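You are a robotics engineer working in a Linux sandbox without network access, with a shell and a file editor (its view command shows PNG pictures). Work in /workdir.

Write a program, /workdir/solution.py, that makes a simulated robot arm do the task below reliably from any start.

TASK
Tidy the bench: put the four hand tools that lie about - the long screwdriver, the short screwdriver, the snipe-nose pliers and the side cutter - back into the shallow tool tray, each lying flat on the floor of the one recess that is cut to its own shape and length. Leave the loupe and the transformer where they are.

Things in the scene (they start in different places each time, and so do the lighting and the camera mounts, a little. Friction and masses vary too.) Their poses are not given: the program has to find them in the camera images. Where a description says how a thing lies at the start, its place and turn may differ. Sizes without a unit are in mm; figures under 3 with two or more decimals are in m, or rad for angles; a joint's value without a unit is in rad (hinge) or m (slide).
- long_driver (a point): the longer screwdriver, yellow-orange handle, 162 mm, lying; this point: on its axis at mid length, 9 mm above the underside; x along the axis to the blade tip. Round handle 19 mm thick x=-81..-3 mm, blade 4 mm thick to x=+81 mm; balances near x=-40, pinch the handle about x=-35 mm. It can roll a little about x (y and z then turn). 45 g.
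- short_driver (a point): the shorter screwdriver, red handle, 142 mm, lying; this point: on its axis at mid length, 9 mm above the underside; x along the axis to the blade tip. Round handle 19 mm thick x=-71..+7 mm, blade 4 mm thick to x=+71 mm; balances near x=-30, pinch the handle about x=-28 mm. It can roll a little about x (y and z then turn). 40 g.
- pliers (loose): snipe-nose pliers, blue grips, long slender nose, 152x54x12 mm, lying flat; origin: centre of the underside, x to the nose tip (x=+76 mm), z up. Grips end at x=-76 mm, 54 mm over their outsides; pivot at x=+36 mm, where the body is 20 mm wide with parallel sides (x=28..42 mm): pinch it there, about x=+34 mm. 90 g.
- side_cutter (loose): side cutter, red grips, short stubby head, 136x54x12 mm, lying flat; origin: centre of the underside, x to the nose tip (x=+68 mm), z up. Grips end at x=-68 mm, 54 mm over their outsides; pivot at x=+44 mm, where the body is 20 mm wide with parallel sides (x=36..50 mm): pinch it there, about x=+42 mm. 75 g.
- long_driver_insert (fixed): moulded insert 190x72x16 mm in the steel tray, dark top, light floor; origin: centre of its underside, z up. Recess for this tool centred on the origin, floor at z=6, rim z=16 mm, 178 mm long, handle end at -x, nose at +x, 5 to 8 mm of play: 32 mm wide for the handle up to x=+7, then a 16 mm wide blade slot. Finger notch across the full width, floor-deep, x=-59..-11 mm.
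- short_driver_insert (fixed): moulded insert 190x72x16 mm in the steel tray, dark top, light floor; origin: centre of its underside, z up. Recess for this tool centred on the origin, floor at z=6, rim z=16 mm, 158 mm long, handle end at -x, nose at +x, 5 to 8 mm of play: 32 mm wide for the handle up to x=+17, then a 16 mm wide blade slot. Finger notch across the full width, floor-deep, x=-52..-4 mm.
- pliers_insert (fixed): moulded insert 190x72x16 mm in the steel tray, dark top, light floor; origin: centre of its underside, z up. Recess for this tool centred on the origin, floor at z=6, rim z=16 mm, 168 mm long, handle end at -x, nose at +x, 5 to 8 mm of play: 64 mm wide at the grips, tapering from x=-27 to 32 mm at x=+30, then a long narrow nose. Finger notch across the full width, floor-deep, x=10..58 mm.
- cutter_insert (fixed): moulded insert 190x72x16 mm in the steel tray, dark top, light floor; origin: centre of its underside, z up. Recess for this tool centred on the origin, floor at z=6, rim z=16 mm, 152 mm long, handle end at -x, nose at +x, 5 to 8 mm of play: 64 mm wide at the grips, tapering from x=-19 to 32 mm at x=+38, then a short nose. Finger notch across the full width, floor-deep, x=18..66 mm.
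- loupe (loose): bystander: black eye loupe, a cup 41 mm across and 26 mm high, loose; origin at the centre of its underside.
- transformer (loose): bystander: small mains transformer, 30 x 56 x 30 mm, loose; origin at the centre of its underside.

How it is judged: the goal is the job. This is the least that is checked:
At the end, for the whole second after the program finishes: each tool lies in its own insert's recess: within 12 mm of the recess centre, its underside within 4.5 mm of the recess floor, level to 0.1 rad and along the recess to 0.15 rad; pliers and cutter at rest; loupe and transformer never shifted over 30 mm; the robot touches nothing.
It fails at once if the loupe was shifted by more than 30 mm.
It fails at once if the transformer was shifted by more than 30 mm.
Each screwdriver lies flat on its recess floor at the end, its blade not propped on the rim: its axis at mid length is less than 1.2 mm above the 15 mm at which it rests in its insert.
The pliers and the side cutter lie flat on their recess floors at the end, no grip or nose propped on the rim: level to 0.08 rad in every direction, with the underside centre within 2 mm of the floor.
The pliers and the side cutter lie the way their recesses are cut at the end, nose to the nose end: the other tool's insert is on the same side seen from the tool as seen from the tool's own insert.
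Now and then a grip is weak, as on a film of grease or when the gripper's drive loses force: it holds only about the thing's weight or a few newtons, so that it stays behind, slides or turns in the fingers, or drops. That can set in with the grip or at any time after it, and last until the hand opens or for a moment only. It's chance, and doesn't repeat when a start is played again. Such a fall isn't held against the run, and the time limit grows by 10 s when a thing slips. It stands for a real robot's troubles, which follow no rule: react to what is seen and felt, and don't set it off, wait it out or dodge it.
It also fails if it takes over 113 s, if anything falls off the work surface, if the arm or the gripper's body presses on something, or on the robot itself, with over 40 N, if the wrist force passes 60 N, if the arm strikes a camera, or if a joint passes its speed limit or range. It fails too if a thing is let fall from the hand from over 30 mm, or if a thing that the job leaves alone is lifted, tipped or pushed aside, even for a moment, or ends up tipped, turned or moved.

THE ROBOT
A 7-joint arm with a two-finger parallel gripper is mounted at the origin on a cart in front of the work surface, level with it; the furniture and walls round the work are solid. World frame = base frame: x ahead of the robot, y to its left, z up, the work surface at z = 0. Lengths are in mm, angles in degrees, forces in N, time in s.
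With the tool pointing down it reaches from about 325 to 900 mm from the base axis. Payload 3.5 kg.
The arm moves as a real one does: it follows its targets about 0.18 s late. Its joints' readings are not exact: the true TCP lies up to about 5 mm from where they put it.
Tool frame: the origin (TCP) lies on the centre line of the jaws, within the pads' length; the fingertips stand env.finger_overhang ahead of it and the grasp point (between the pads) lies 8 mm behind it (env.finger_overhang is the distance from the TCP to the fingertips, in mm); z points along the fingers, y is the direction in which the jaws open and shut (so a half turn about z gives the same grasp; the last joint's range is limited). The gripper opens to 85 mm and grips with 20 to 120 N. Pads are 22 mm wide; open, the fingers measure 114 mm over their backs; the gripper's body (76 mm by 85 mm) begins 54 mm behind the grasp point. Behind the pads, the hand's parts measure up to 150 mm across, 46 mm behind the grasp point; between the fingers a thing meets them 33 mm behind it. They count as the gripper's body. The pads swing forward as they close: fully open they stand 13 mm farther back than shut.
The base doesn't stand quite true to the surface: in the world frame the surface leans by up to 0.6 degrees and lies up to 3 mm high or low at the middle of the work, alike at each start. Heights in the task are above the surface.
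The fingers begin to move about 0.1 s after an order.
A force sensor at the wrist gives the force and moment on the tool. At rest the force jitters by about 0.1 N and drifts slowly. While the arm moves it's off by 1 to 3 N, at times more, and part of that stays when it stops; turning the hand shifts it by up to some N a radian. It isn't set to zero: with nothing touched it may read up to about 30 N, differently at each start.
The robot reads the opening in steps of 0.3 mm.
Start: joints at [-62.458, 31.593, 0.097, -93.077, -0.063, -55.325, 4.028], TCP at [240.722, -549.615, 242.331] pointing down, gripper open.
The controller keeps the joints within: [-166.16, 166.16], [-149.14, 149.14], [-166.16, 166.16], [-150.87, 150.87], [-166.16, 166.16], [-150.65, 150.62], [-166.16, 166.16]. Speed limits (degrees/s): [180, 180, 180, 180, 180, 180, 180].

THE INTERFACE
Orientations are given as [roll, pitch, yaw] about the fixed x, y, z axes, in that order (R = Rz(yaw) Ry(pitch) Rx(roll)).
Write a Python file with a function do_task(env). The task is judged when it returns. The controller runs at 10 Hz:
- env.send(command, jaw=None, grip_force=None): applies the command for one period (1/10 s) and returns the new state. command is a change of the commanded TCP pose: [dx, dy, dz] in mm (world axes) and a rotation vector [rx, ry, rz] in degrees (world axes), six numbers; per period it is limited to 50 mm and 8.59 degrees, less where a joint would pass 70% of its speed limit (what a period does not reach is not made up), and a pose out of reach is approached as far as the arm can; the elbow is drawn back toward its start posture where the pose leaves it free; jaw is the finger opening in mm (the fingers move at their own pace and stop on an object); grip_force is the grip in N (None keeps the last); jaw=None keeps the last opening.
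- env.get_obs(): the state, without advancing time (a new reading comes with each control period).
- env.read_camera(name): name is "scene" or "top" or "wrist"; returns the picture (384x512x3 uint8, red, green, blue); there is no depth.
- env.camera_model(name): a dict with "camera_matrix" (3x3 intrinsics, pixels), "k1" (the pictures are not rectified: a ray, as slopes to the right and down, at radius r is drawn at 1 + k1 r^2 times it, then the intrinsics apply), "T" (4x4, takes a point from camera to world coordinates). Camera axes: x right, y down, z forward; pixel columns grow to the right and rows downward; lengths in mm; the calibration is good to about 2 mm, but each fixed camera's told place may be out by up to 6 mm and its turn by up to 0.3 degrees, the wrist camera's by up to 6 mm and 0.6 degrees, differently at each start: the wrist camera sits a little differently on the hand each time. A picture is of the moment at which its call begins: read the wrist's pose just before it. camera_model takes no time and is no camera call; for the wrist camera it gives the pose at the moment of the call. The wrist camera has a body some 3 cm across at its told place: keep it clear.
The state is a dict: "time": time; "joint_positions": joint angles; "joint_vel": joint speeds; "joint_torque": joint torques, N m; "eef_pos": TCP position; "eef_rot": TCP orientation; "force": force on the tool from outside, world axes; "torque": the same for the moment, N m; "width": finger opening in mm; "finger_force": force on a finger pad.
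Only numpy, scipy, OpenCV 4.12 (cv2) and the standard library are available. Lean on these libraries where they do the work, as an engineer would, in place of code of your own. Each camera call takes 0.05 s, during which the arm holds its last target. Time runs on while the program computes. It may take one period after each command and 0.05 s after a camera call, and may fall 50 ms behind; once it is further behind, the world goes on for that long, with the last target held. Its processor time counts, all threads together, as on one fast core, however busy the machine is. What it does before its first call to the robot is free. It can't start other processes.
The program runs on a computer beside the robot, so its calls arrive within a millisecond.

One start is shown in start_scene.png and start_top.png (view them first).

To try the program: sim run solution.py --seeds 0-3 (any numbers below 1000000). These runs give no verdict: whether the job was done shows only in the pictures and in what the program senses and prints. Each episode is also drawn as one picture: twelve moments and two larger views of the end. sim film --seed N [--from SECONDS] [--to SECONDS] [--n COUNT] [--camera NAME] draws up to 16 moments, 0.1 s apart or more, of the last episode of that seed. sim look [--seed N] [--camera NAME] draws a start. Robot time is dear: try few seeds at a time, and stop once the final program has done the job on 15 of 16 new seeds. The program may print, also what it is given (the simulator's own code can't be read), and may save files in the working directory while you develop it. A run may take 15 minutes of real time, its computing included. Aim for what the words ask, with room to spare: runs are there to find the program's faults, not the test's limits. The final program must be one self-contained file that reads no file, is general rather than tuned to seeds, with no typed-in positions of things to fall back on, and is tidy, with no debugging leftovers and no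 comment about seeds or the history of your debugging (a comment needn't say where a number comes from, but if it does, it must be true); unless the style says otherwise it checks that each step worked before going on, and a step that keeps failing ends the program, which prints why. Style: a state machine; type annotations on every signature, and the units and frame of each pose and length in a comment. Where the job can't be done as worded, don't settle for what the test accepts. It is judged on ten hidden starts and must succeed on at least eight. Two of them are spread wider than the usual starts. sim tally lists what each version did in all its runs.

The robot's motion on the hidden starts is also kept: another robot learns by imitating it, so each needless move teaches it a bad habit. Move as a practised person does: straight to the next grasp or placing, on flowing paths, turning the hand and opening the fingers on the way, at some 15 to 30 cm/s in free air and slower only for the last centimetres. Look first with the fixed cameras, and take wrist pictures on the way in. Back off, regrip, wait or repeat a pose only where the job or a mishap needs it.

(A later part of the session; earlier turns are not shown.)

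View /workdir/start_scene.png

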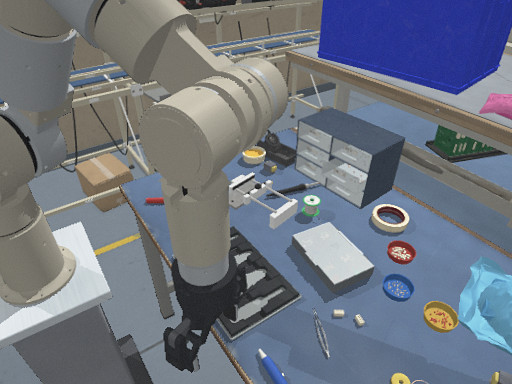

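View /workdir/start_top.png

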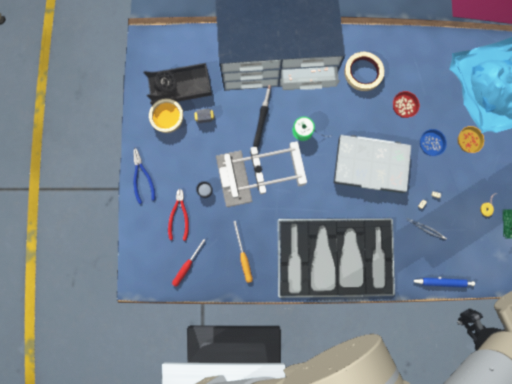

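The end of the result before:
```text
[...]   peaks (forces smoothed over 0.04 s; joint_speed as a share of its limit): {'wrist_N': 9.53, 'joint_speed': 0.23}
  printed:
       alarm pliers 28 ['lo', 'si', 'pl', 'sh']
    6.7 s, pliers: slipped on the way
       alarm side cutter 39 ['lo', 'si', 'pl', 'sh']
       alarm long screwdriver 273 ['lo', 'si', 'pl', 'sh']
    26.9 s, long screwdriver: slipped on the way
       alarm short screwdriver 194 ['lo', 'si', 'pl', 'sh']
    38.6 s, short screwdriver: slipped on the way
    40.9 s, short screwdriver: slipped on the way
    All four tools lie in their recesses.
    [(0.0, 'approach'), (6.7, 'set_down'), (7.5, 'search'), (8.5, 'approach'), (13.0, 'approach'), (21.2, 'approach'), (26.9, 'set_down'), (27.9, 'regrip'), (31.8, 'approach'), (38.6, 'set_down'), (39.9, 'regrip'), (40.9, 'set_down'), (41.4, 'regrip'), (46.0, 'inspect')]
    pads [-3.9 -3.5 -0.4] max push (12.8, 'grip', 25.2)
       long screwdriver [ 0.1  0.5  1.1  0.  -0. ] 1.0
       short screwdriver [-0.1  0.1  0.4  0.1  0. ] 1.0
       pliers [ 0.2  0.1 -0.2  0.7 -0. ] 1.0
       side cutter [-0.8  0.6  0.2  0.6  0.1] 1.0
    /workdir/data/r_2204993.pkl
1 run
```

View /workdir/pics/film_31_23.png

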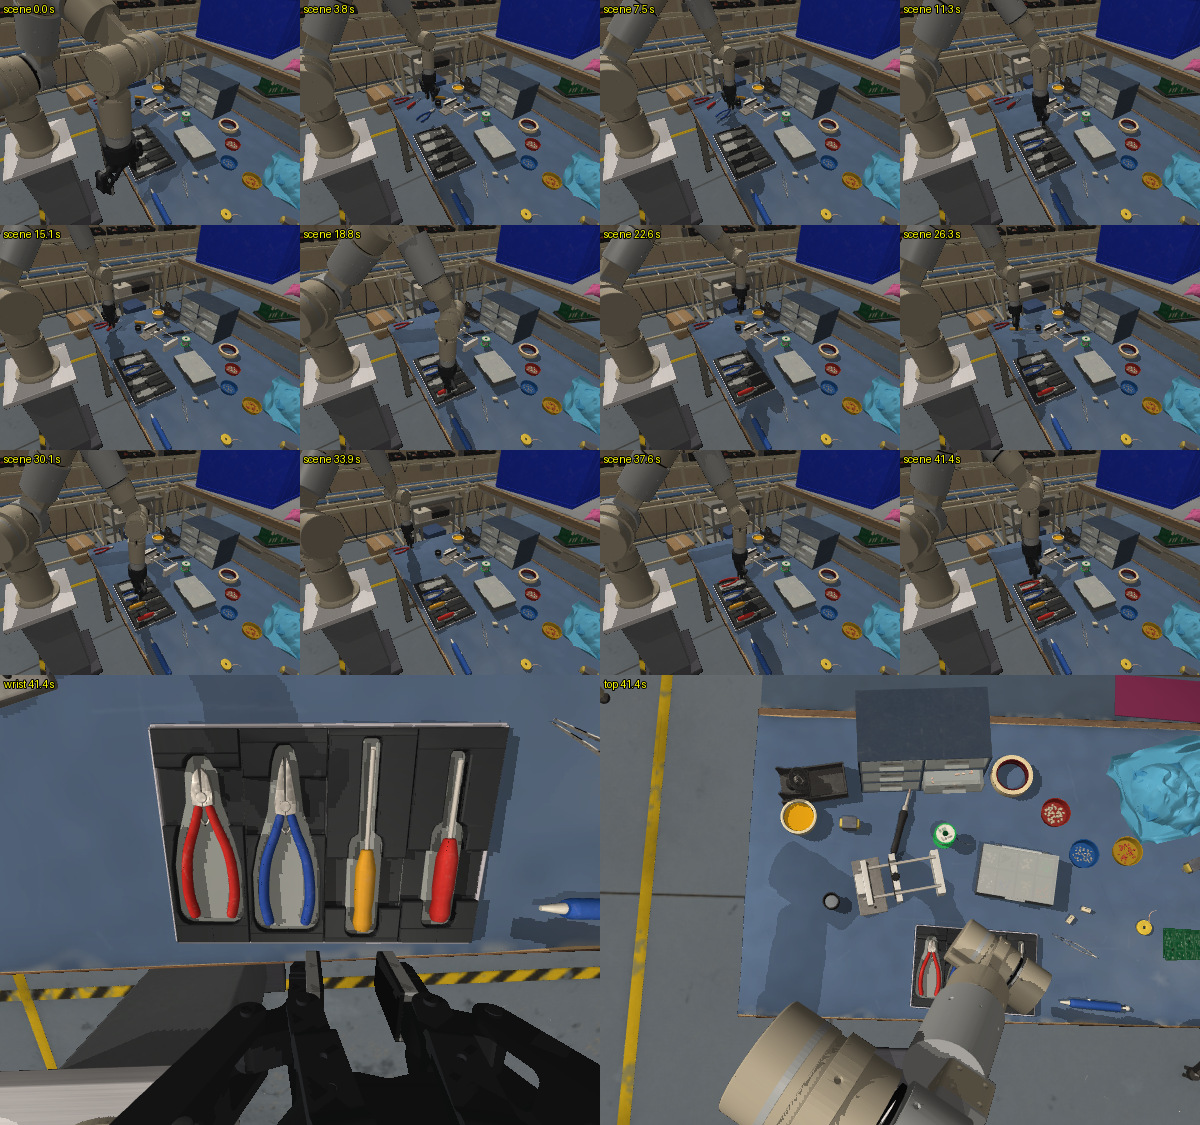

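```bash
cd /workdir && python3 dev/show.py data/r_2202380.pkl tf 31.5 38.9 | cut -c1-130
```

```text
32.01 search tray sight_tray [ 456.7 -282.7    2.6   -0.2   -0.5] 0.94 0.78 z=132
32.01 search plier is_seated [ 491.1 -173.3    8.7   -0.2   -0.5] 0.00 1.00 z=132
32.01 search plier find_from_wrist [ 488.3 -111.2    4.   -11.3   -1.4] 0.97 0.98 z=132
32.01 search plier find_from_wrist [ 488.4 -111.5    7.8  -11.5   -3.4] 0.97 0.98 z=132
32.01 search plier find_from_wrist [ 488.8 -109.7    5.4  -11.1   -2.8] 0.92 0.99 z=132
32.01 search plier find_from_wrist [ 488.6 -111.9    3.1  -11.1    1. ] 0.94 0.98 z=132
32.16 approach tray sight_tray [ 456.8 -282.8    2.5   -0.2   -0.5] 0.94 0.82 z=134
32.16 approach plier sight_tool [ 488.3 -111.3    4.6  -11.4   -1.8] 0.98 1.00 z=134
32.31 descend plier sight_tool [ 488.3 -111.4    4.9  -11.4   -2. ] 0.98 1.00 z=134
32.56 descend plier sight_tool [ 488.3 -111.3    5.1  -11.4   -2. ] 0.98 0.91 z=130
32.81 descend plier sight_tool [ 488.5 -111.3    5.3  -11.4   -2.1] 0.98 0.81 z=120
33.06 descend plier sight_tool [ 488.8 -111.2    5.5  -11.4   -2.2] 0.97 0.64 z=99
33.31 descend plier sight_tool [ 489.  -111.1    5.5  -11.4   -2.2] 0.96 0.51 z=74
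33.56 descend plier sight_tool [ 489.1 -111.1    5.4  -11.4   -2.2] 0.96 0.45 z=52
33.81 descend plier sight_tool [ 489.1 -111.2    5.2  -11.4   -2.1] 0.95 0.42 z=40
34.06 descend plier sight_tool [ 489.  -111.2    5.1  -11.4   -2.1] 0.95 0.40 z=35
36.31 grip plier grip [ 0.1  0.  14.3 -0.   2.1] 1.00 0.03 z=19
36.56 carry plier watch_load [ 0.1  0.  14.3 -0.   2.1] 1.00 0.03 z=20
36.56 carry plier watch_load [ 0.5  0.  14.4 -0.   2.1] 1.00 0.03 z=20
36.81 carry plier watch_load [ 0.1  0.  14.3 -0.   2.1] 1.00 0.03 z=31
36.81 carry plier watch_load [ 0.4  0.  14.4 -0.   2. ] 1.00 0.03 z=31
37.06 carry plier watch_load [ 0.1  0.  14.3 -0.   2.1] 1.00 0.03 z=46
37.06 carry plier watch_load [ 0.3  0.  14.3 -0.   2. ] 1.00 0.03 z=46
37.31 lower plier watch_load [ 0.1  0.  14.3 -0.   2.1] 1.00 0.03 z=52
37.31 lower plier watch_load [ 0.   0.  14.3 -0.   2.1] 1.00 0.03 z=52
37.56 lower plier watch_load [ 0.1  0.  14.3 -0.   2.1] 1.00 0.03 z=52
37.56 lower plier watch_load [ 0.1  0.  14.3 -0.   2.1] 1.00 0.03 z=52
37.81 lower plier watch_load [ 0.1  0.  14.3 -0.   2.1] 1.00 0.03 z=44
37.81 lower plier watch_load [ 0.1  0.  14.4 -0.   2.2] 1.00 0.03 z=44
31.51 search [-10.6  -0.1  16.4  -0. ] [ 489.4 -158.2   77.6] F0.7 w34.0 ff0
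31.61 search [-14.5  -0.2  14.1  -0. ] [ 483.3 -158.5   93.3] F0.1 w34.0 ff0
31.71 search [-15.7  -0.2   8.6  -0. ] [ 472.3 -158.9  108.5] F0.2 w34.0 ff0
31.81 search [-14.5  -0.2   4.5  -0. ] [ 458.7 -158.9  120.6] F0.1 w34.0 ff0
31.91 search [-10.6  -0.1   3.3  -0. ] [ 443.4 -158.7  128. ] F-0.8 w34.0 ff0
32.01 search [-4.1 -0.1  1.3 -0. ] [ 430.2 -158.7  131.8] F-0.1 w34.0 ff0
32.16 approach [ 3.1  2.1 -1.  -0.5] [ 420.3 -158.9  134.4] F0.8 w34.0 ff0
32.31 descend [ 8.1  5.4 -2.6 -1.4] [ 420.  -157.7  134. ] F0.7 w34.0 ff0
32.46 descend [11.4  7.6 -3.6 -1.9] [ 426.6 -153.1  131.8] F0.3 w28.0 ff0
32.56 descend [13.   8.7 -4.1 -2.2] [ 433.7 -148.2  129.6] F0.7 w28.0 ff0
32.71 descend [13.1  8.7 -7.  -2.2] [ 448.7 -137.9  124.3] F0.2 w28.0 ff0
32.81 descend [ 11.4   7.7 -11.2  -1.9] [ 458.3 -131.7  119.9] F0.4 w28.0 ff0
32.96 descend [  8.1   5.4 -13.3  -1.4] [ 472.6 -121.   107.9] F0.9 w28.0 ff0
33.06 descend [  3.1   2.1 -13.3  -0.5] [ 479.9 -116.7   99. ] F-0.3 w28.0 ff0
33.21 descend [  0.1   0.  -12.3  -0. ] [ 485.2 -112.9   82.6] F-0.5 w28.0 ff0
33.31 descend [  0.1   0.  -11.4   0. ] [ 488.  -111.8   73.8] F-0.3 w28.0 ff0
33.46 descend [ 0.1  0.  -9.3  0. ] [ 488.1 -111.    59.2] F0.3 w28.0 ff0
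33.56 descend [ 0.1  0.  -5.2  0. ] [ 488.8 -111.2   52. ] F-0.0 w28.0 ff0
33.71 descend [ 0.1  0.  -2.6 -0. ] [ 488.4 -111.    43.1] F0.3 w28.0 ff0
33.81 descend [ 0.1  0.  -2.4 -0. ] [ 488.9 -111.1   40.3] F-0.6 w28.0 ff0
33.96 descend [ 0.  -0.  -1.8 -0. ] [ 488.9 -110.8   37. ] F0.1 w28.0 ff0
34.06 descend [ 0.  -0.  -1.4  0. ] [ 489.1 -111.    35.4] F0.3 w28.0 ff0
34.21 descend [-0.  -0.  -0.8  0. ] [ 488.9 -110.9   33.2] F0.0 w28.0 ff0
34.31 descend [-0.  -0.  -0.8  0. ] [ 488.9 -111.    32.4] F-0.2 w28.0 ff0
34.41 descend [-0.  -0.  -0.7  0. ] [ 488.9 -111.    31.6] F0.0 w28.0 ff0
34.51 descend [-0.  -0.  -0.7  0. ] [ 488.9 -111.    30.8] F-0.2 w28.0 ff0
34.61 descend [ 0.   0.  -0.7  0. ] [ 488.9 -111.    30.1] F0.2 w28.0 ff0
34.71 descend [ 0.   0.  -0.7  0. ] [ 488.8 -111.    29.4] F0.3 w28.0 ff0
34.81 descend [ 0.   0.  -0.7  0. ] [ 488.8 -111.    28.6] F0.4 w28.0 ff0
34.91 descend [ 0.   0.  -0.7  0. ] [ 488.8 -111.    27.9] F-0.4 w28.0 ff0
35.01 descend [ 0.   0.  -0.7  0. ] [ 488.8 -111.    27.2] F0.0 w28.0 ff0
35.11 descend [ 0.   0.  -0.7  0. ] [ 488.8 -111.    26.5] F-0.2 w28.0 ff0
35.21 descend [ 0.   0.  -0.7  0. ] [ 488.8 -111.    25.8] F-0.5 w28.0 ff0
35.31 descend [ 0.   0.  -0.7  0. ] [ 488.8 -111.    25.1] F0.1 w28.0 ff0
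35.41 descend [ 0.   0.  -0.7  0. ] [ 488.8 -111.    24.5] F-0.3 w28.0 ff0
35.51 descend [ 0.   0.  -0.7  0. ] [ 488.8 -111.    23.8] F-0.1 w28.0 ff0
35.61 descend [ 0.   0.  -0.7  0. ] [ 488.8 -111.    23.1] F0.5 w28.0 ff0
35.71 descend [ 0.   0.  -0.7  0. ] [ 488.8 -111.    22.4] F0.0 w28.0 ff0
35.81 descend [ 0.   0.  -0.7  0. ] [ 488.8 -111.    21.7] F0.3 w28.0 ff0
35.91 descend [ 0.   0.  -0.7  0. ] [ 488.8 -111.    21. ] F0.4 w28.0 ff0
36.01 descend [ 0.   0.  -0.7  0. ] [ 488.8 -111.    20.3] F-0.1 w28.0 ff0
36.11 grip [0. 0. 0. 0.] [ 488.8 -111.    19.6] F-0.1 w28.0 ff0
36.21 grip [0. 0. 0. 0.] [ 488.8 -111.1   19.4] F9.7 w15.4 ff55
36.31 grip [0. 0. 0. 0.] [ 488.9 -111.2   19.5] F7.5 w14.9 ff59
36.46 carry [0.  0.  2.5 0. ] [ 488.9 -111.2   19.5] F7.6 w14.9 ff59
36.56 carry [0.  0.  6.2 0. ] [ 488.8 -111.1   19.8] F-1.4 w14.9 ff59
36.71 carry [0. 0. 8. 0.] [ 488.8 -110.7   25.3] F-0.8 w14.9 ff59
36.81 carry [ 0.1 -3.5  8.   0.6] [ 488.  -110.8   30.8] F-0.7 w14.9 ff59
36.96 carry [ 0.3 -8.9  6.2  1.6] [ 489.3 -113.1   41.3] F0.1 w14.9 ff59
37.06 carry [  0.4 -12.2   2.5   2.2] [ 489.  -119.1   46.3] F0.2 w14.9 ff59
37.21 carry [  0.4 -13.3   0.    2.4] [ 489.5 -132.8   51.2] F-0.5 w14.9 ff59
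37.31 lower [  0.4 -12.2   0.    2.2] [ 489.8 -141.4   51.9] F-0.0 w14.9 ff59
37.46 lower [ 0.3 -8.9 -1.7  1.6] [ 489.7 -157.6   52.1] F-1.4 w14.9 ff59
37.56 lower [ 0.1 -3.5 -4.1  0.6] [ 490.7 -164.5   51.8] F-0.7 w14.9 ff59
37.71 lower [ 0.   0.  -5.6  0. ] [ 490.3 -171.5   47.8] F-0.8 w14.9 ff59
37.81 lower [ 0.   0.  -5.8  0. ] [ 490.8 -172.5   44. ] F-0.1 w14.9 ff59
37.96 lower [ 0.   0.  -4.1  0. ] [ 490.5 -172.8   36.7] F0.5 w14.9 ff59
38.06 lower [ 0.   0.  -2.6  0. ] [ 491.  -172.8   33.4] F0.7 w14.9 ff59
38.16 lower [ 0.   0.  -2.3  0. ] [ 491.  -172.6   30.3] F0.1 w14.9 ff59
38.26 lower [ 0.   0.  -1.7  0. ] [ 491.2 -172.5   27.7] F14.9 w14.9 ff61
38.36 lower [0.  0.  6.4 0. ] [ 491.3 -172.7   27.4] F24.8 w14.9 ff62
38.46 lower [ 0.   0.  -2.2  0. ] [ 491.4 -173.3   27.8] F2.7 w14.9 ff59
38.56 release [0. 0. 0. 0.] [ 491.3 -173.6   28.2] F0.4 w14.9 ff59
38.66 release [0. 0. 0. 0.] [ 491.1 -173.5   28.4] F0.6 w27.2 ff0
38.76 release [0.  0.  3.6 0. ] [ 490.9 -173.5   28.5] F1.0 w28.0 ff0
38.86 release [0.  0.  9.5 0. ] [ 490.2 -173.2   29.9] F0.3 w28.0 ff0
```

```bash
cd /workdir && md5sum solution.py && sim run solution.py --seeds 100-103
```

```text
00570580c7eca12418918cf8160e0540  solution.py
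seed 100: ran (42.17 s, 0.27 s of it while the program computed)
  peaks (forces smoothed over 0.04 s; joint_speed as a share of its limit): {'wrist_N': 7.93, 'joint_speed': 0.21}
  printed:
    5.3 s, long screwdriver: slipped on the way
    15.0 s, pliers: slipped on the way
    All four tools lie in their recesses.
seed 101: ran (35.97 s, 0.32 s of it while the program computed)
  peaks (forces smoothed over 0.04 s; joint_speed as a share of its limit): {'wrist_N': 7.47, 'joint_speed': 0.21}
  printed:
    All four tools lie in their recesses.
seed 102: ran (40.77 s, 0.37 s of it while the program computed)
  peaks (forces smoothed over 0.04 s; joint_speed as a share of its limit): {'wrist_N': 8.68, 'joint_speed': 0.22}
  printed:
    22.7 s, pliers: slipped on the way
    All four tools lie in their recesses.
seed 103: ran (45.32 s, 0.27 s of it while the program computed)
  peaks (forces smoothed over 0.04 s; joint_speed as a share of its limit): {'wrist_N': 8.14, 'joint_speed': 0.25}
  printed:
    13.4 s, long screwdriver: slipped on the way
    36.2 s, pliers: slipped on the way
    All four tools lie in their recesses.
seed 100 drawn, picture: /workdir/pics/film_37_100.png
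seed 101 drawn, picture: /workdir/pics/film_37_101.png
seed 102 drawn, picture: /workdir/pics/film_37_102.png
seed 103 drawn, picture: /workdir/pics/film_37_103.png
4 run
```

```bash
cd /workdir && cat > dev/ends.py <<'E'
import sys,glob,cv2,numpy as np,os
rows=[]
for s in sys.argv[1:]:
    f=max(glob.glob(f'pics/film_*_{s}.png'),key=os.path.getmtime); im=cv2.imread(f)[675:].copy()
    cv2.putText(im,s,(5,50),0,1,(255,255,255),2); rows.append(im)
cv2.imwrite('ends.png',np.vstack(rows))
E
python3 dev/ends.py 100 101 102 103
```

View /workdir/ends.png

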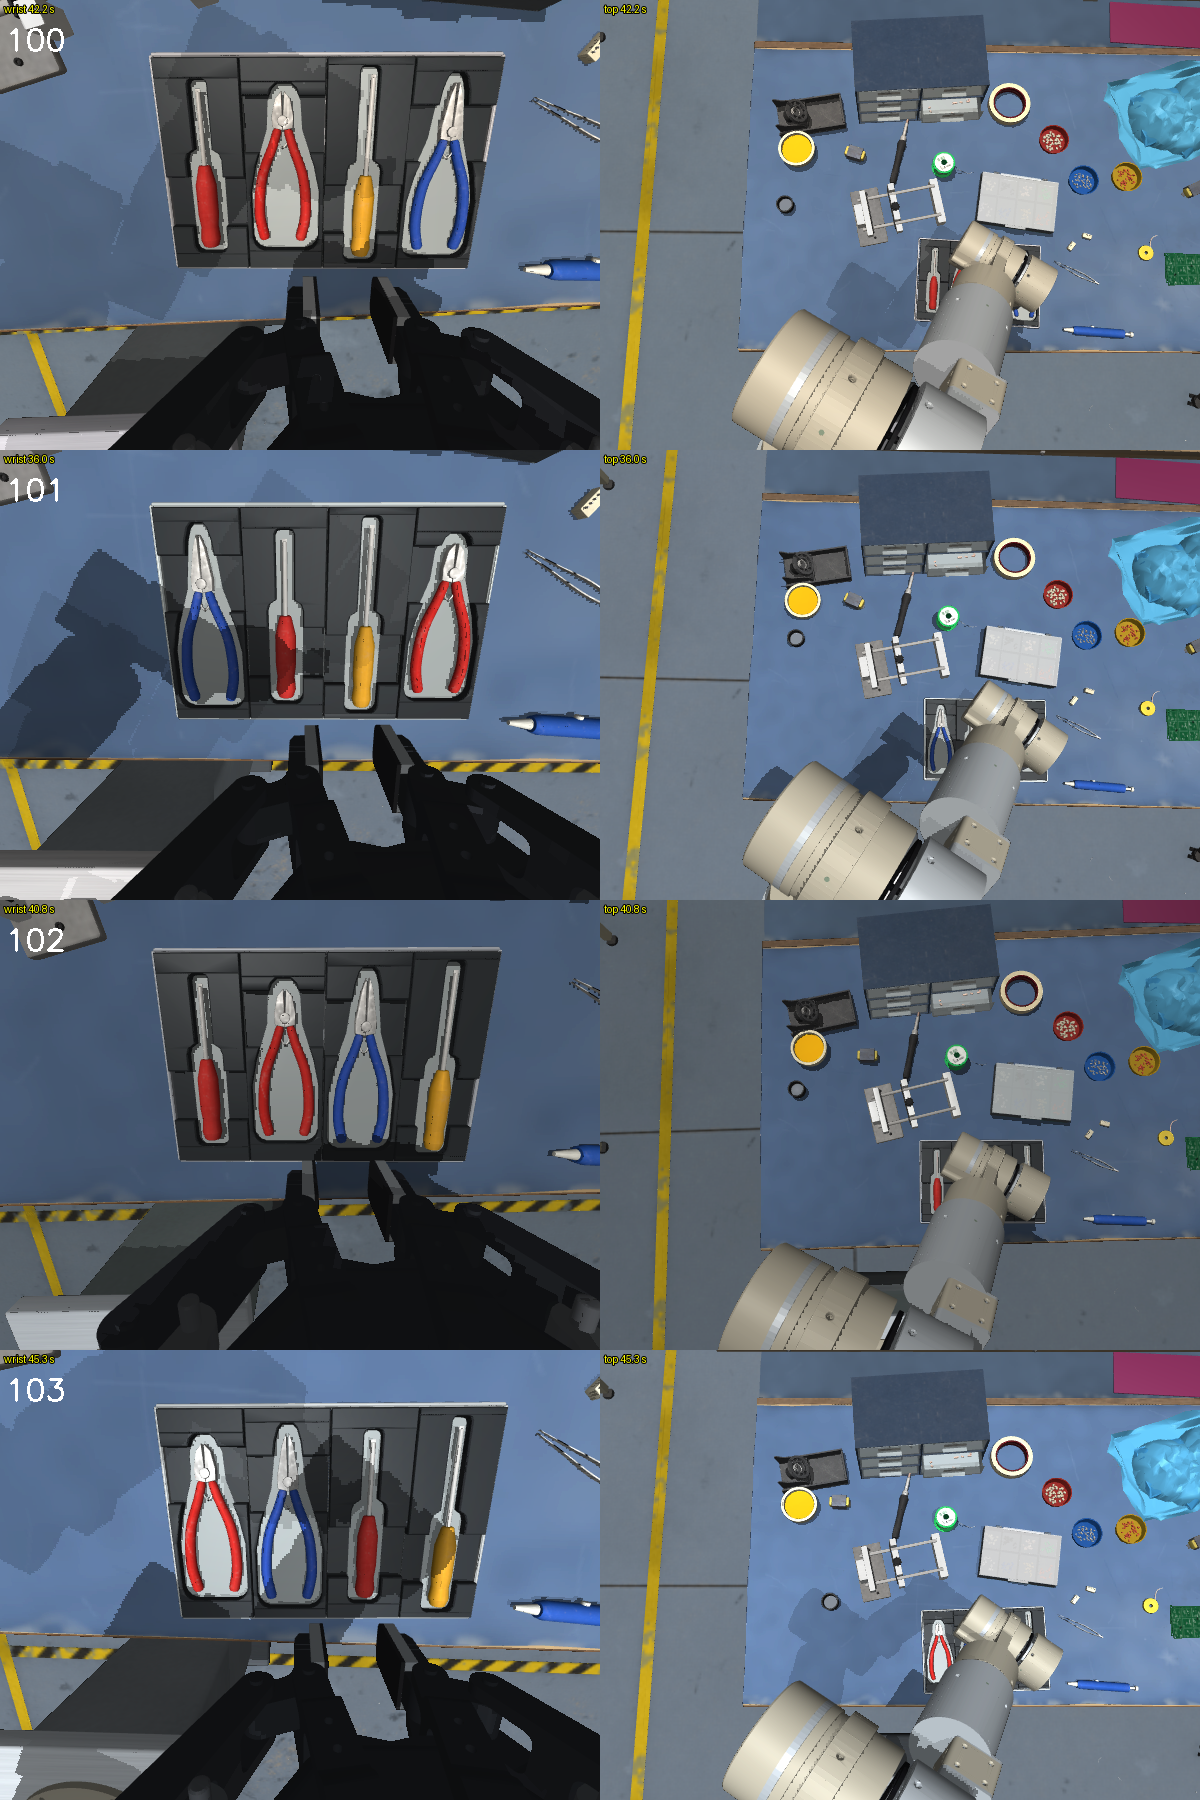

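```bash
cd /workdir && sim run solution.py --seeds 104-107 | grep -v drawn; python3 dev/ends.py 104 105 106 107
```

View /workdir/ends.png

```text
seed 104: ran (36.49 s, 0.19 s of it while the program computed)
  peaks (forces smoothed over 0.04 s; joint_speed as a share of its limit): {'wrist_N': 11.89, 'joint_speed': 0.23}
  printed:
    All four tools lie in their recesses.
seed 105: ran (37.93 s, 0.28 s of it while the program computed)
  peaks (forces smoothed over 0.04 s; joint_speed as a share of its limit): {'wrist_N': 10.39, 'joint_speed': 0.22}
  printed:
    All four tools lie in their recesses.
seed 106: ran (38.11 s, 0.26 s of it while the program computed)
  peaks (forces smoothed over 0.04 s; joint_speed as a share of its limit): {'wrist_N': 11.56, 'joint_speed': 0.23}
  printed:
    All four tools lie in their recesses.
seed 107: ran (42.45 s, 0.2 s of it while the program computed)
  peaks (forces smoothed over 0.04 s; joint_speed as a share of its limit): {'wrist_N': 17.24, 'joint_speed': 0.23}
  printed:
    23.8 s, pliers: slipped on the way
    All four tools lie in their recesses.
4 run
```

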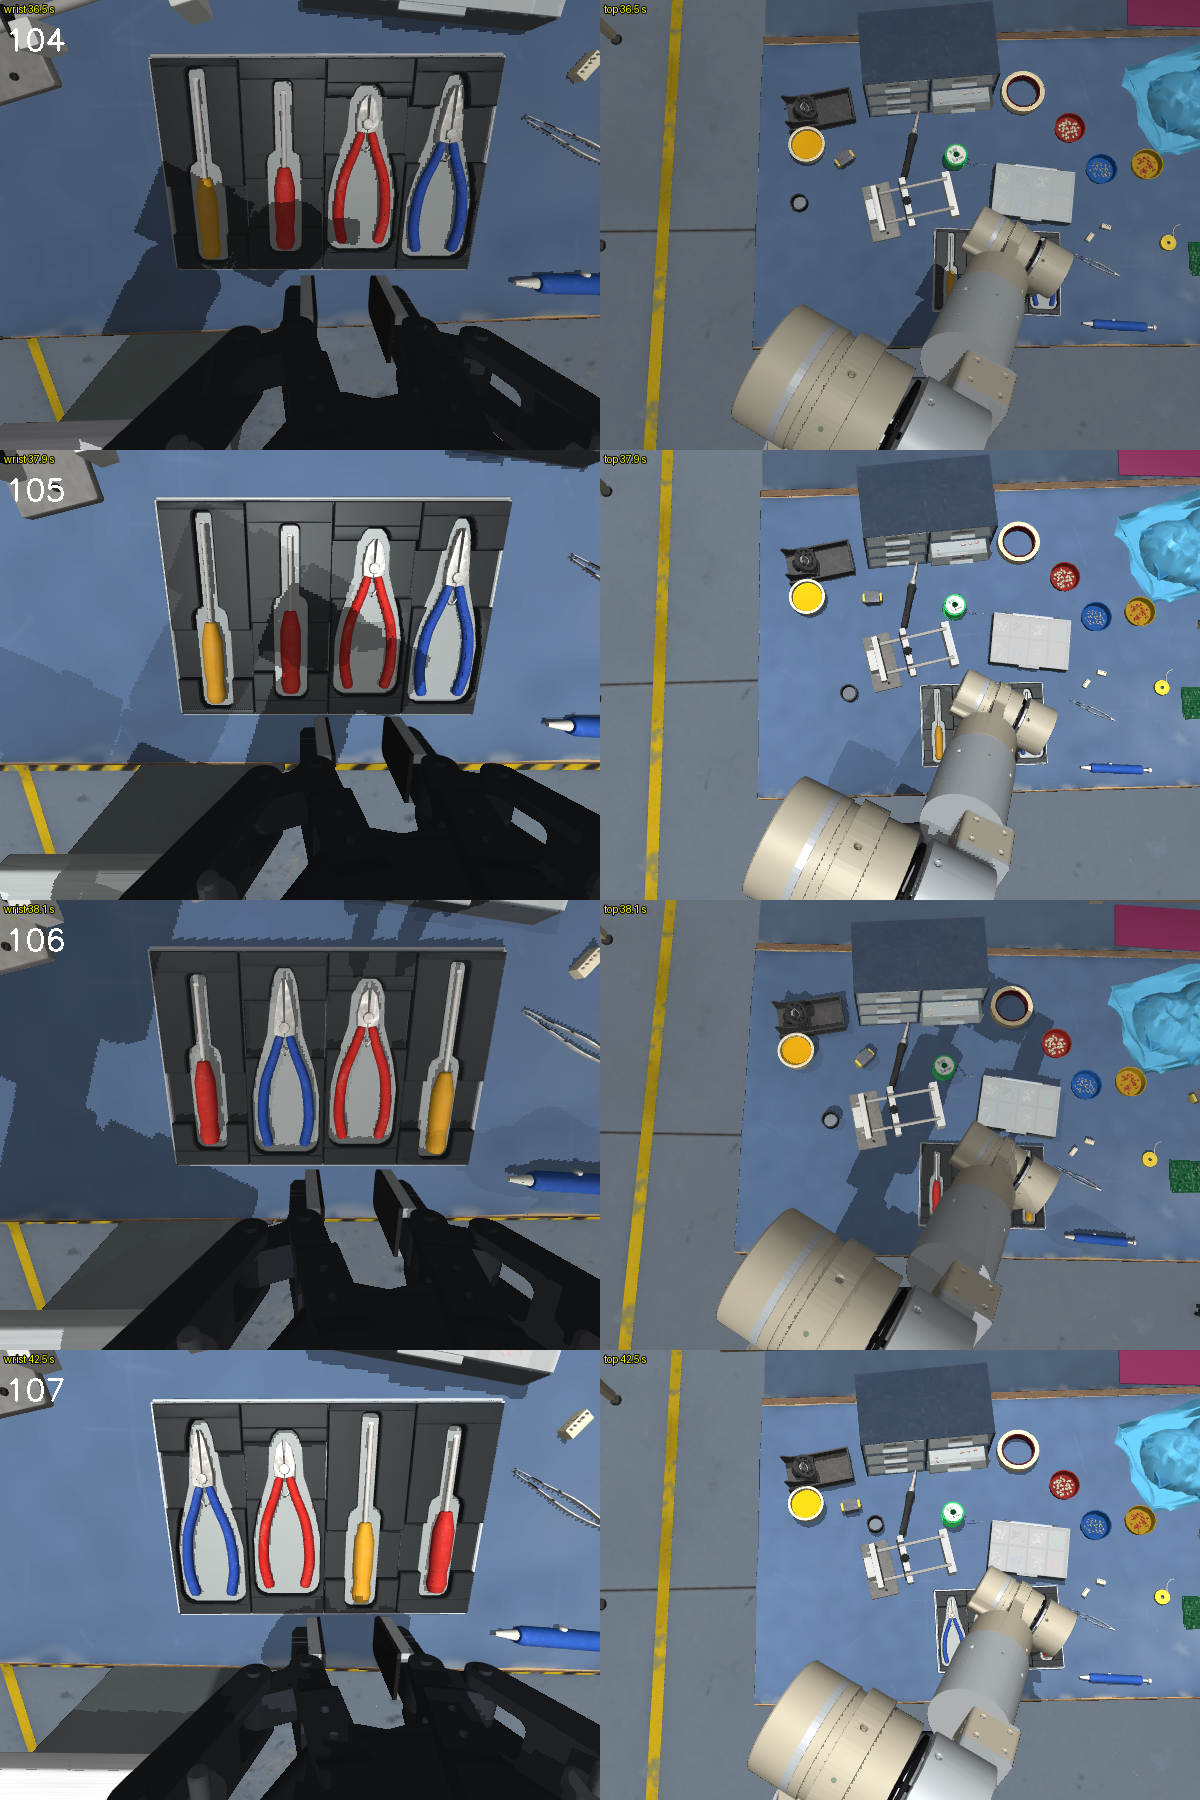

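```bash
cd /workdir && sim run solution.py --seeds 108-111 | grep -v drawn; python3 dev/ends.py 108 109 110 111
```

View /workdir/ends.png

```text
seed 108: ran (35.69 s, 0.24 s of it while the program computed)
  peaks (forces smoothed over 0.04 s; joint_speed as a share of its limit): {'wrist_N': 19.84, 'joint_speed': 0.27}
  printed:
    12.1 s, side cutter: slipped on the way
    All four tools lie in their recesses.
seed 109: ran (39.5 s, 0.25 s of it while the program computed)
  peaks (forces smoothed over 0.04 s; joint_speed as a share of its limit): {'wrist_N': 9.2, 'joint_speed': 0.22}
  printed:
    11.7 s, long screwdriver: slipped on the way
    All four tools lie in their recesses.
seed 110: ran (38.69 s, 0.24 s of it while the program computed)
  peaks (forces smoothed over 0.04 s; joint_speed as a share of its limit): {'wrist_N': 11.66, 'joint_speed': 0.21}
  printed:
    All four tools lie in their recesses.
seed 111: ran (35.9 s, 0.3 s of it while the program computed)
  peaks (forces smoothed over 0.04 s; joint_speed as a share of its limit): {'wrist_N': 16.93, 'joint_speed': 0.24}
  printed:
    All four tools lie in their recesses.
4 run
```

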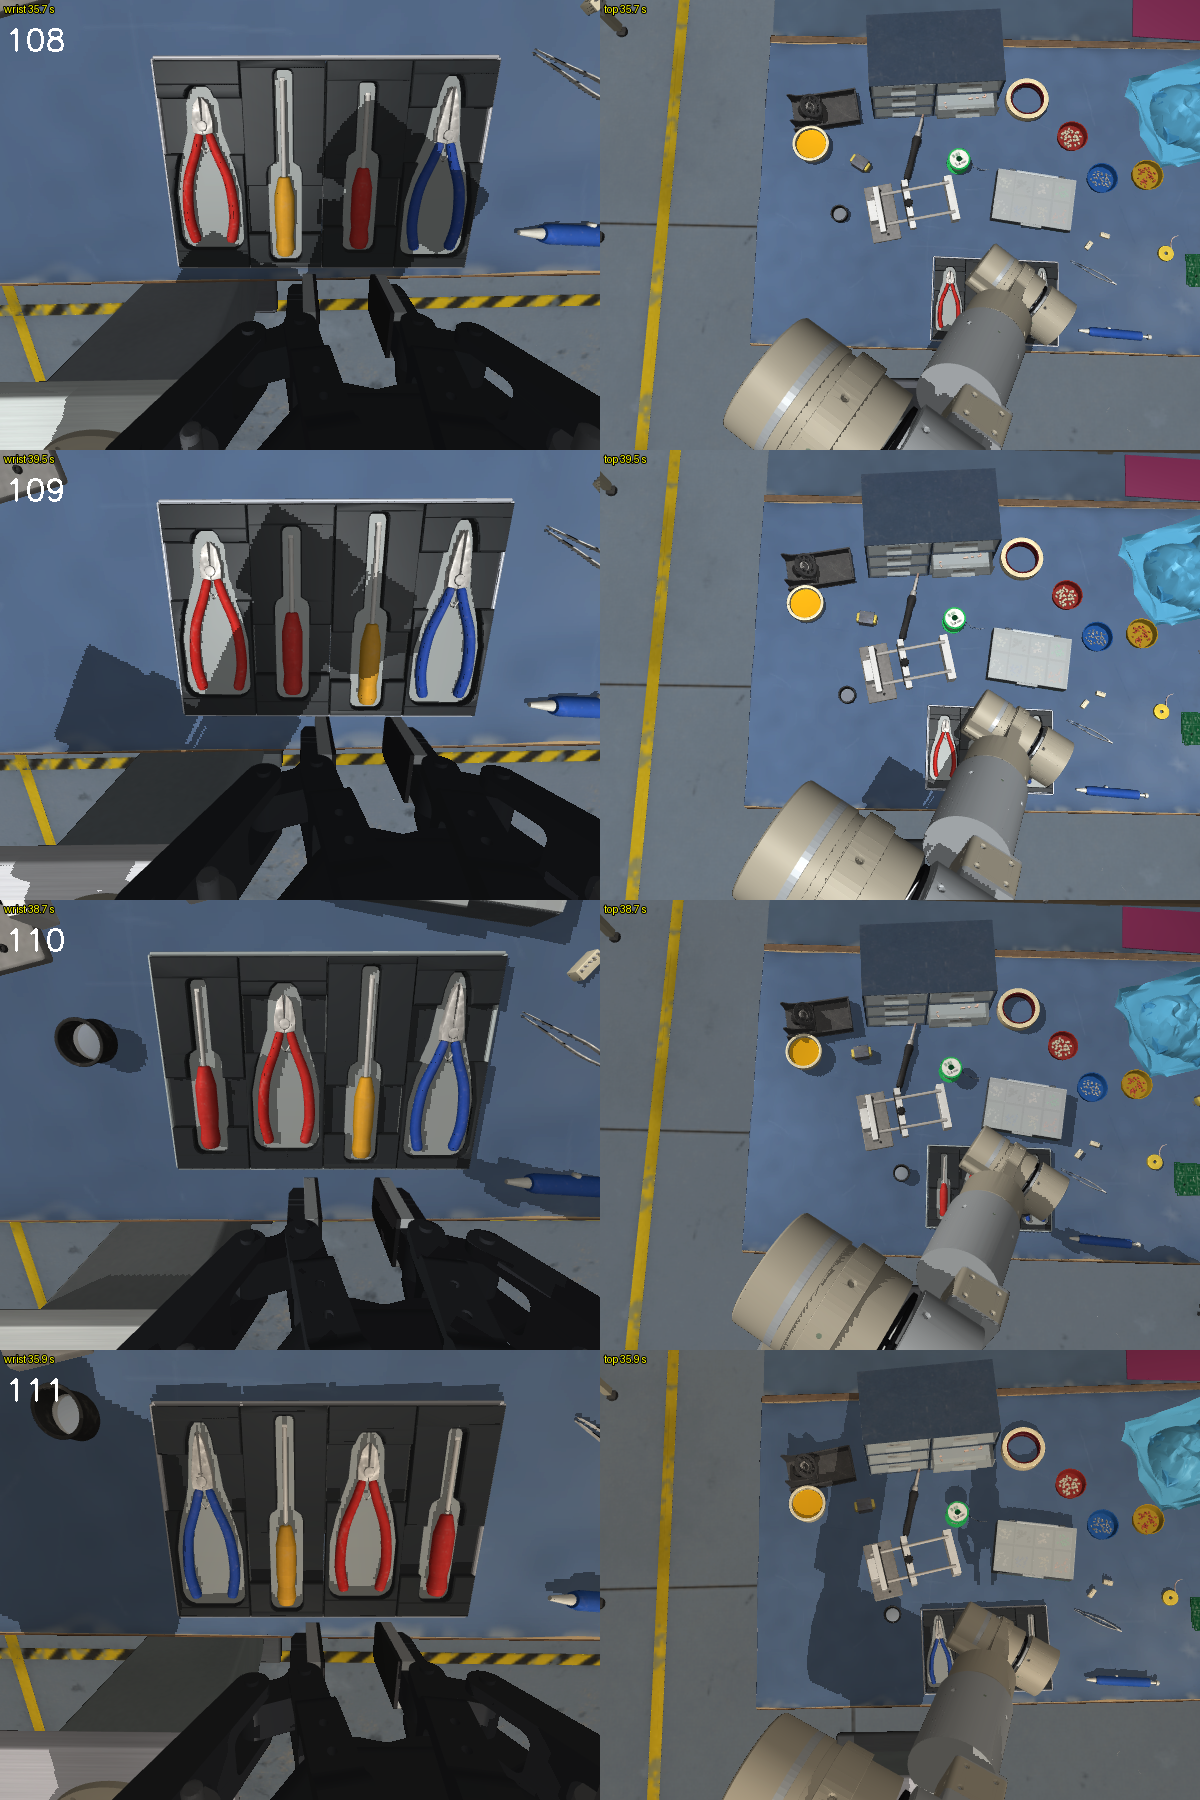

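```bash
cd /workdir && sim run solution.py --seeds 112-115 | grep -v drawn; python3 dev/ends.py 112 113 114 115; sim tally | tail -6; md5sum solution.py
```

View /workdir/ends.png

```text
seed 112: ran (46.49 s, 0.19 s of it while the program computed)
  peaks (forces smoothed over 0.04 s; joint_speed as a share of its limit): {'wrist_N': 25.0, 'joint_speed': 0.25}
  printed:
    19.9 s, pliers: slipped on the way
    21.9 s, pliers: slipped on the way
    All four tools lie in their recesses.
seed 113: ran (39.18 s, 0.23 s of it while the program computed)
  peaks (forces smoothed over 0.04 s; joint_speed as a share of its limit): {'wrist_N': 12.55, 'joint_speed': 0.21}
  printed:
    All four tools lie in their recesses.
seed 114: ran (39.16 s, 0.26 s of it while the program computed)
  peaks (forces smoothed over 0.04 s; joint_speed as a share of its limit): {'wrist_N': 9.31, 'joint_speed': 0.23}
  printed:
    All four tools lie in their recesses.
seed 115: ran (37.33 s, 0.23 s of it while the program computed)
  peaks (forces smoothed over 0.04 s; joint_speed as a share of its limit): {'wrist_N': 11.26, 'joint_speed': 0.22}
  printed:
    All four tools lie in their recesses.
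4 run
version 7, dev/inject.py: 2 runs, on seeds 11-12; peak wrist force 26 N, highest fall 13 mm, largest shift of a thing to be left alone 0 mm
version 8, dev/inject_edge.py: 7 runs, on seeds 11-14,24; peak wrist force 31 N, highest fall 25 mm, largest shift of a thing to be left alone 0 mm
version 9, dev/inject_wall.py: 2 runs, on seeds 11,15; peak wrist force 20 N, highest fall 25 mm, largest shift of a thing to be left alone 0 mm
version 10, dev/inject_alarm.py: 3 runs, on seeds 16,20,25; peak wrist force 11 N, highest fall 2 mm, largest shift of a thing to be left alone 0 mm
version 11, dev/harness.py: 3 runs, on seeds 21-23; peak wrist force 14 N, highest fall 0 mm, largest shift of a thing to be left alone 0 mm
version 12, solution.py as it stands: 16 runs, on seeds 100-115; peak wrist force 25 N, highest fall 9 mm, largest shift of a thing to be left alone 0 mm
00570580c7eca12418918cf8160e0540  solution.py
```

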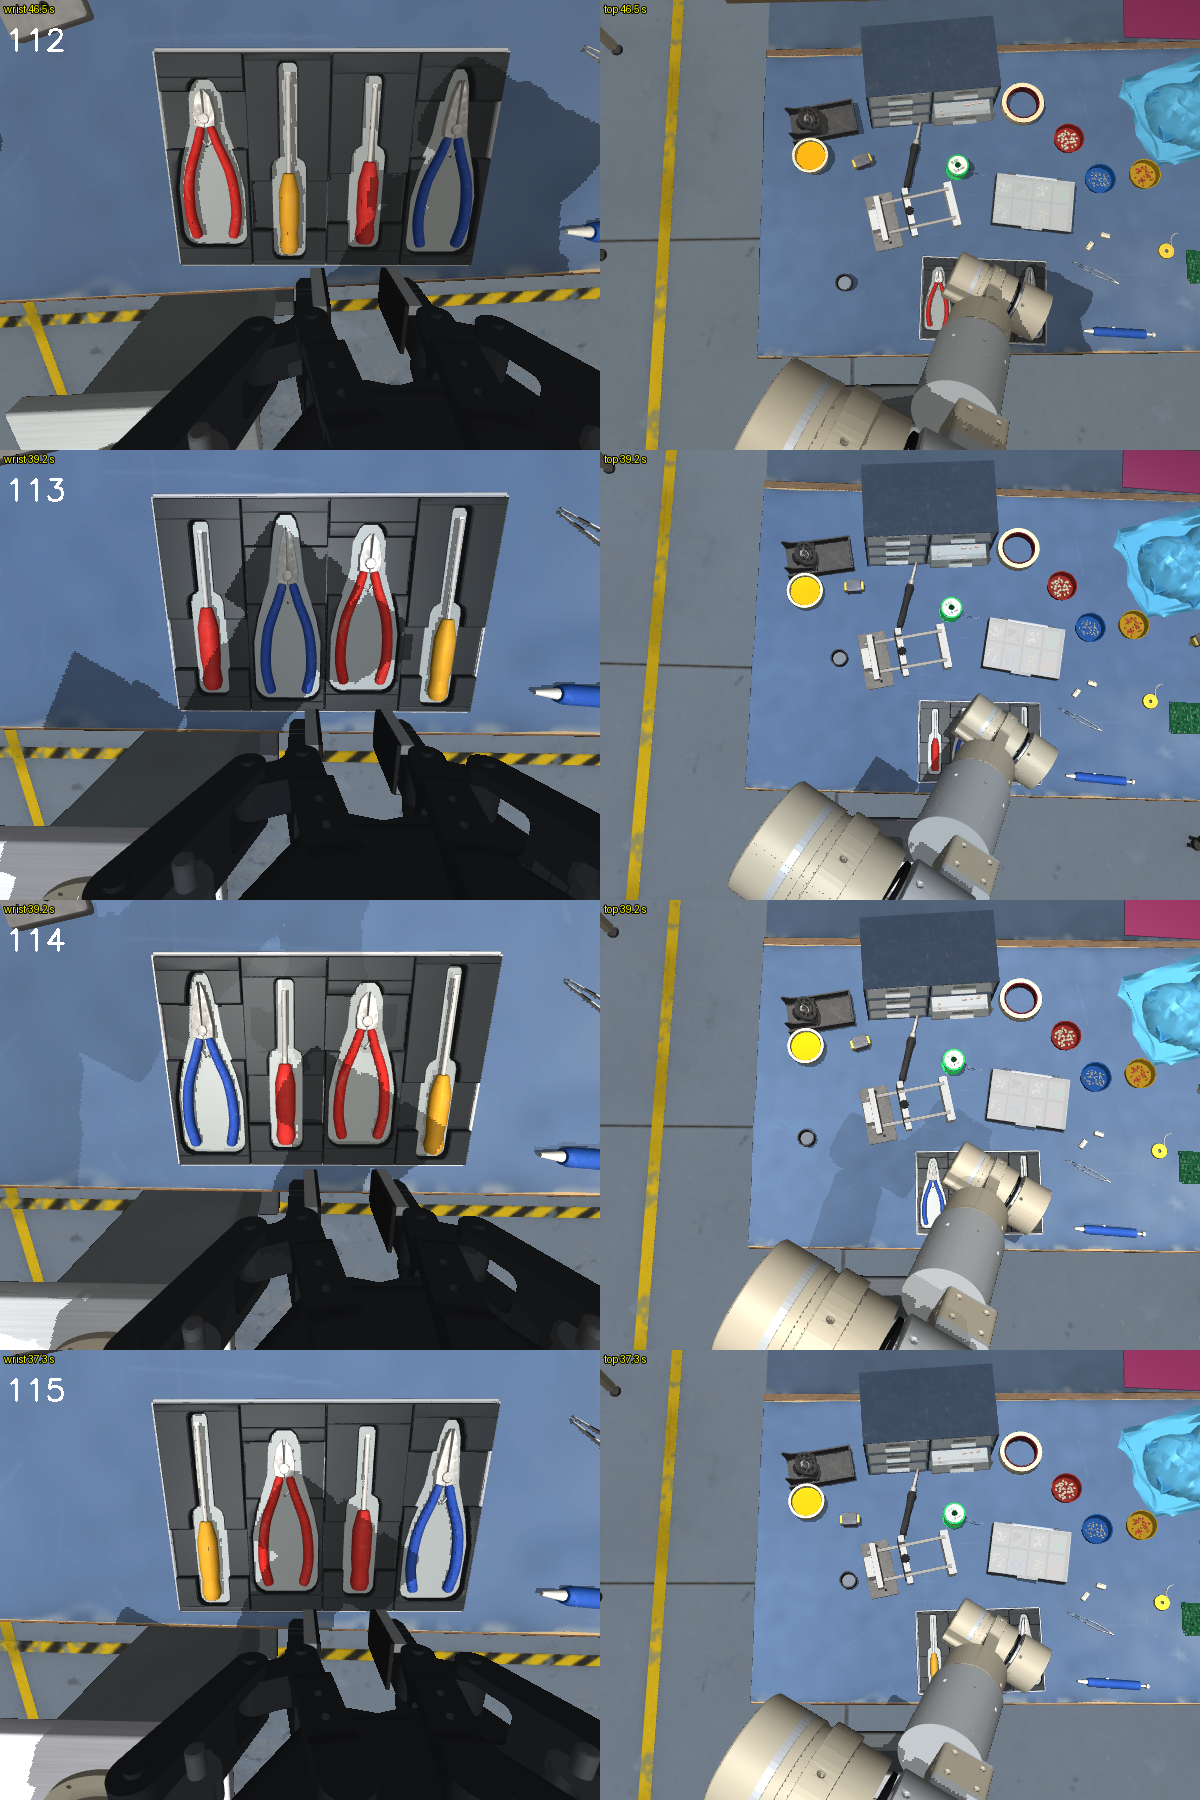

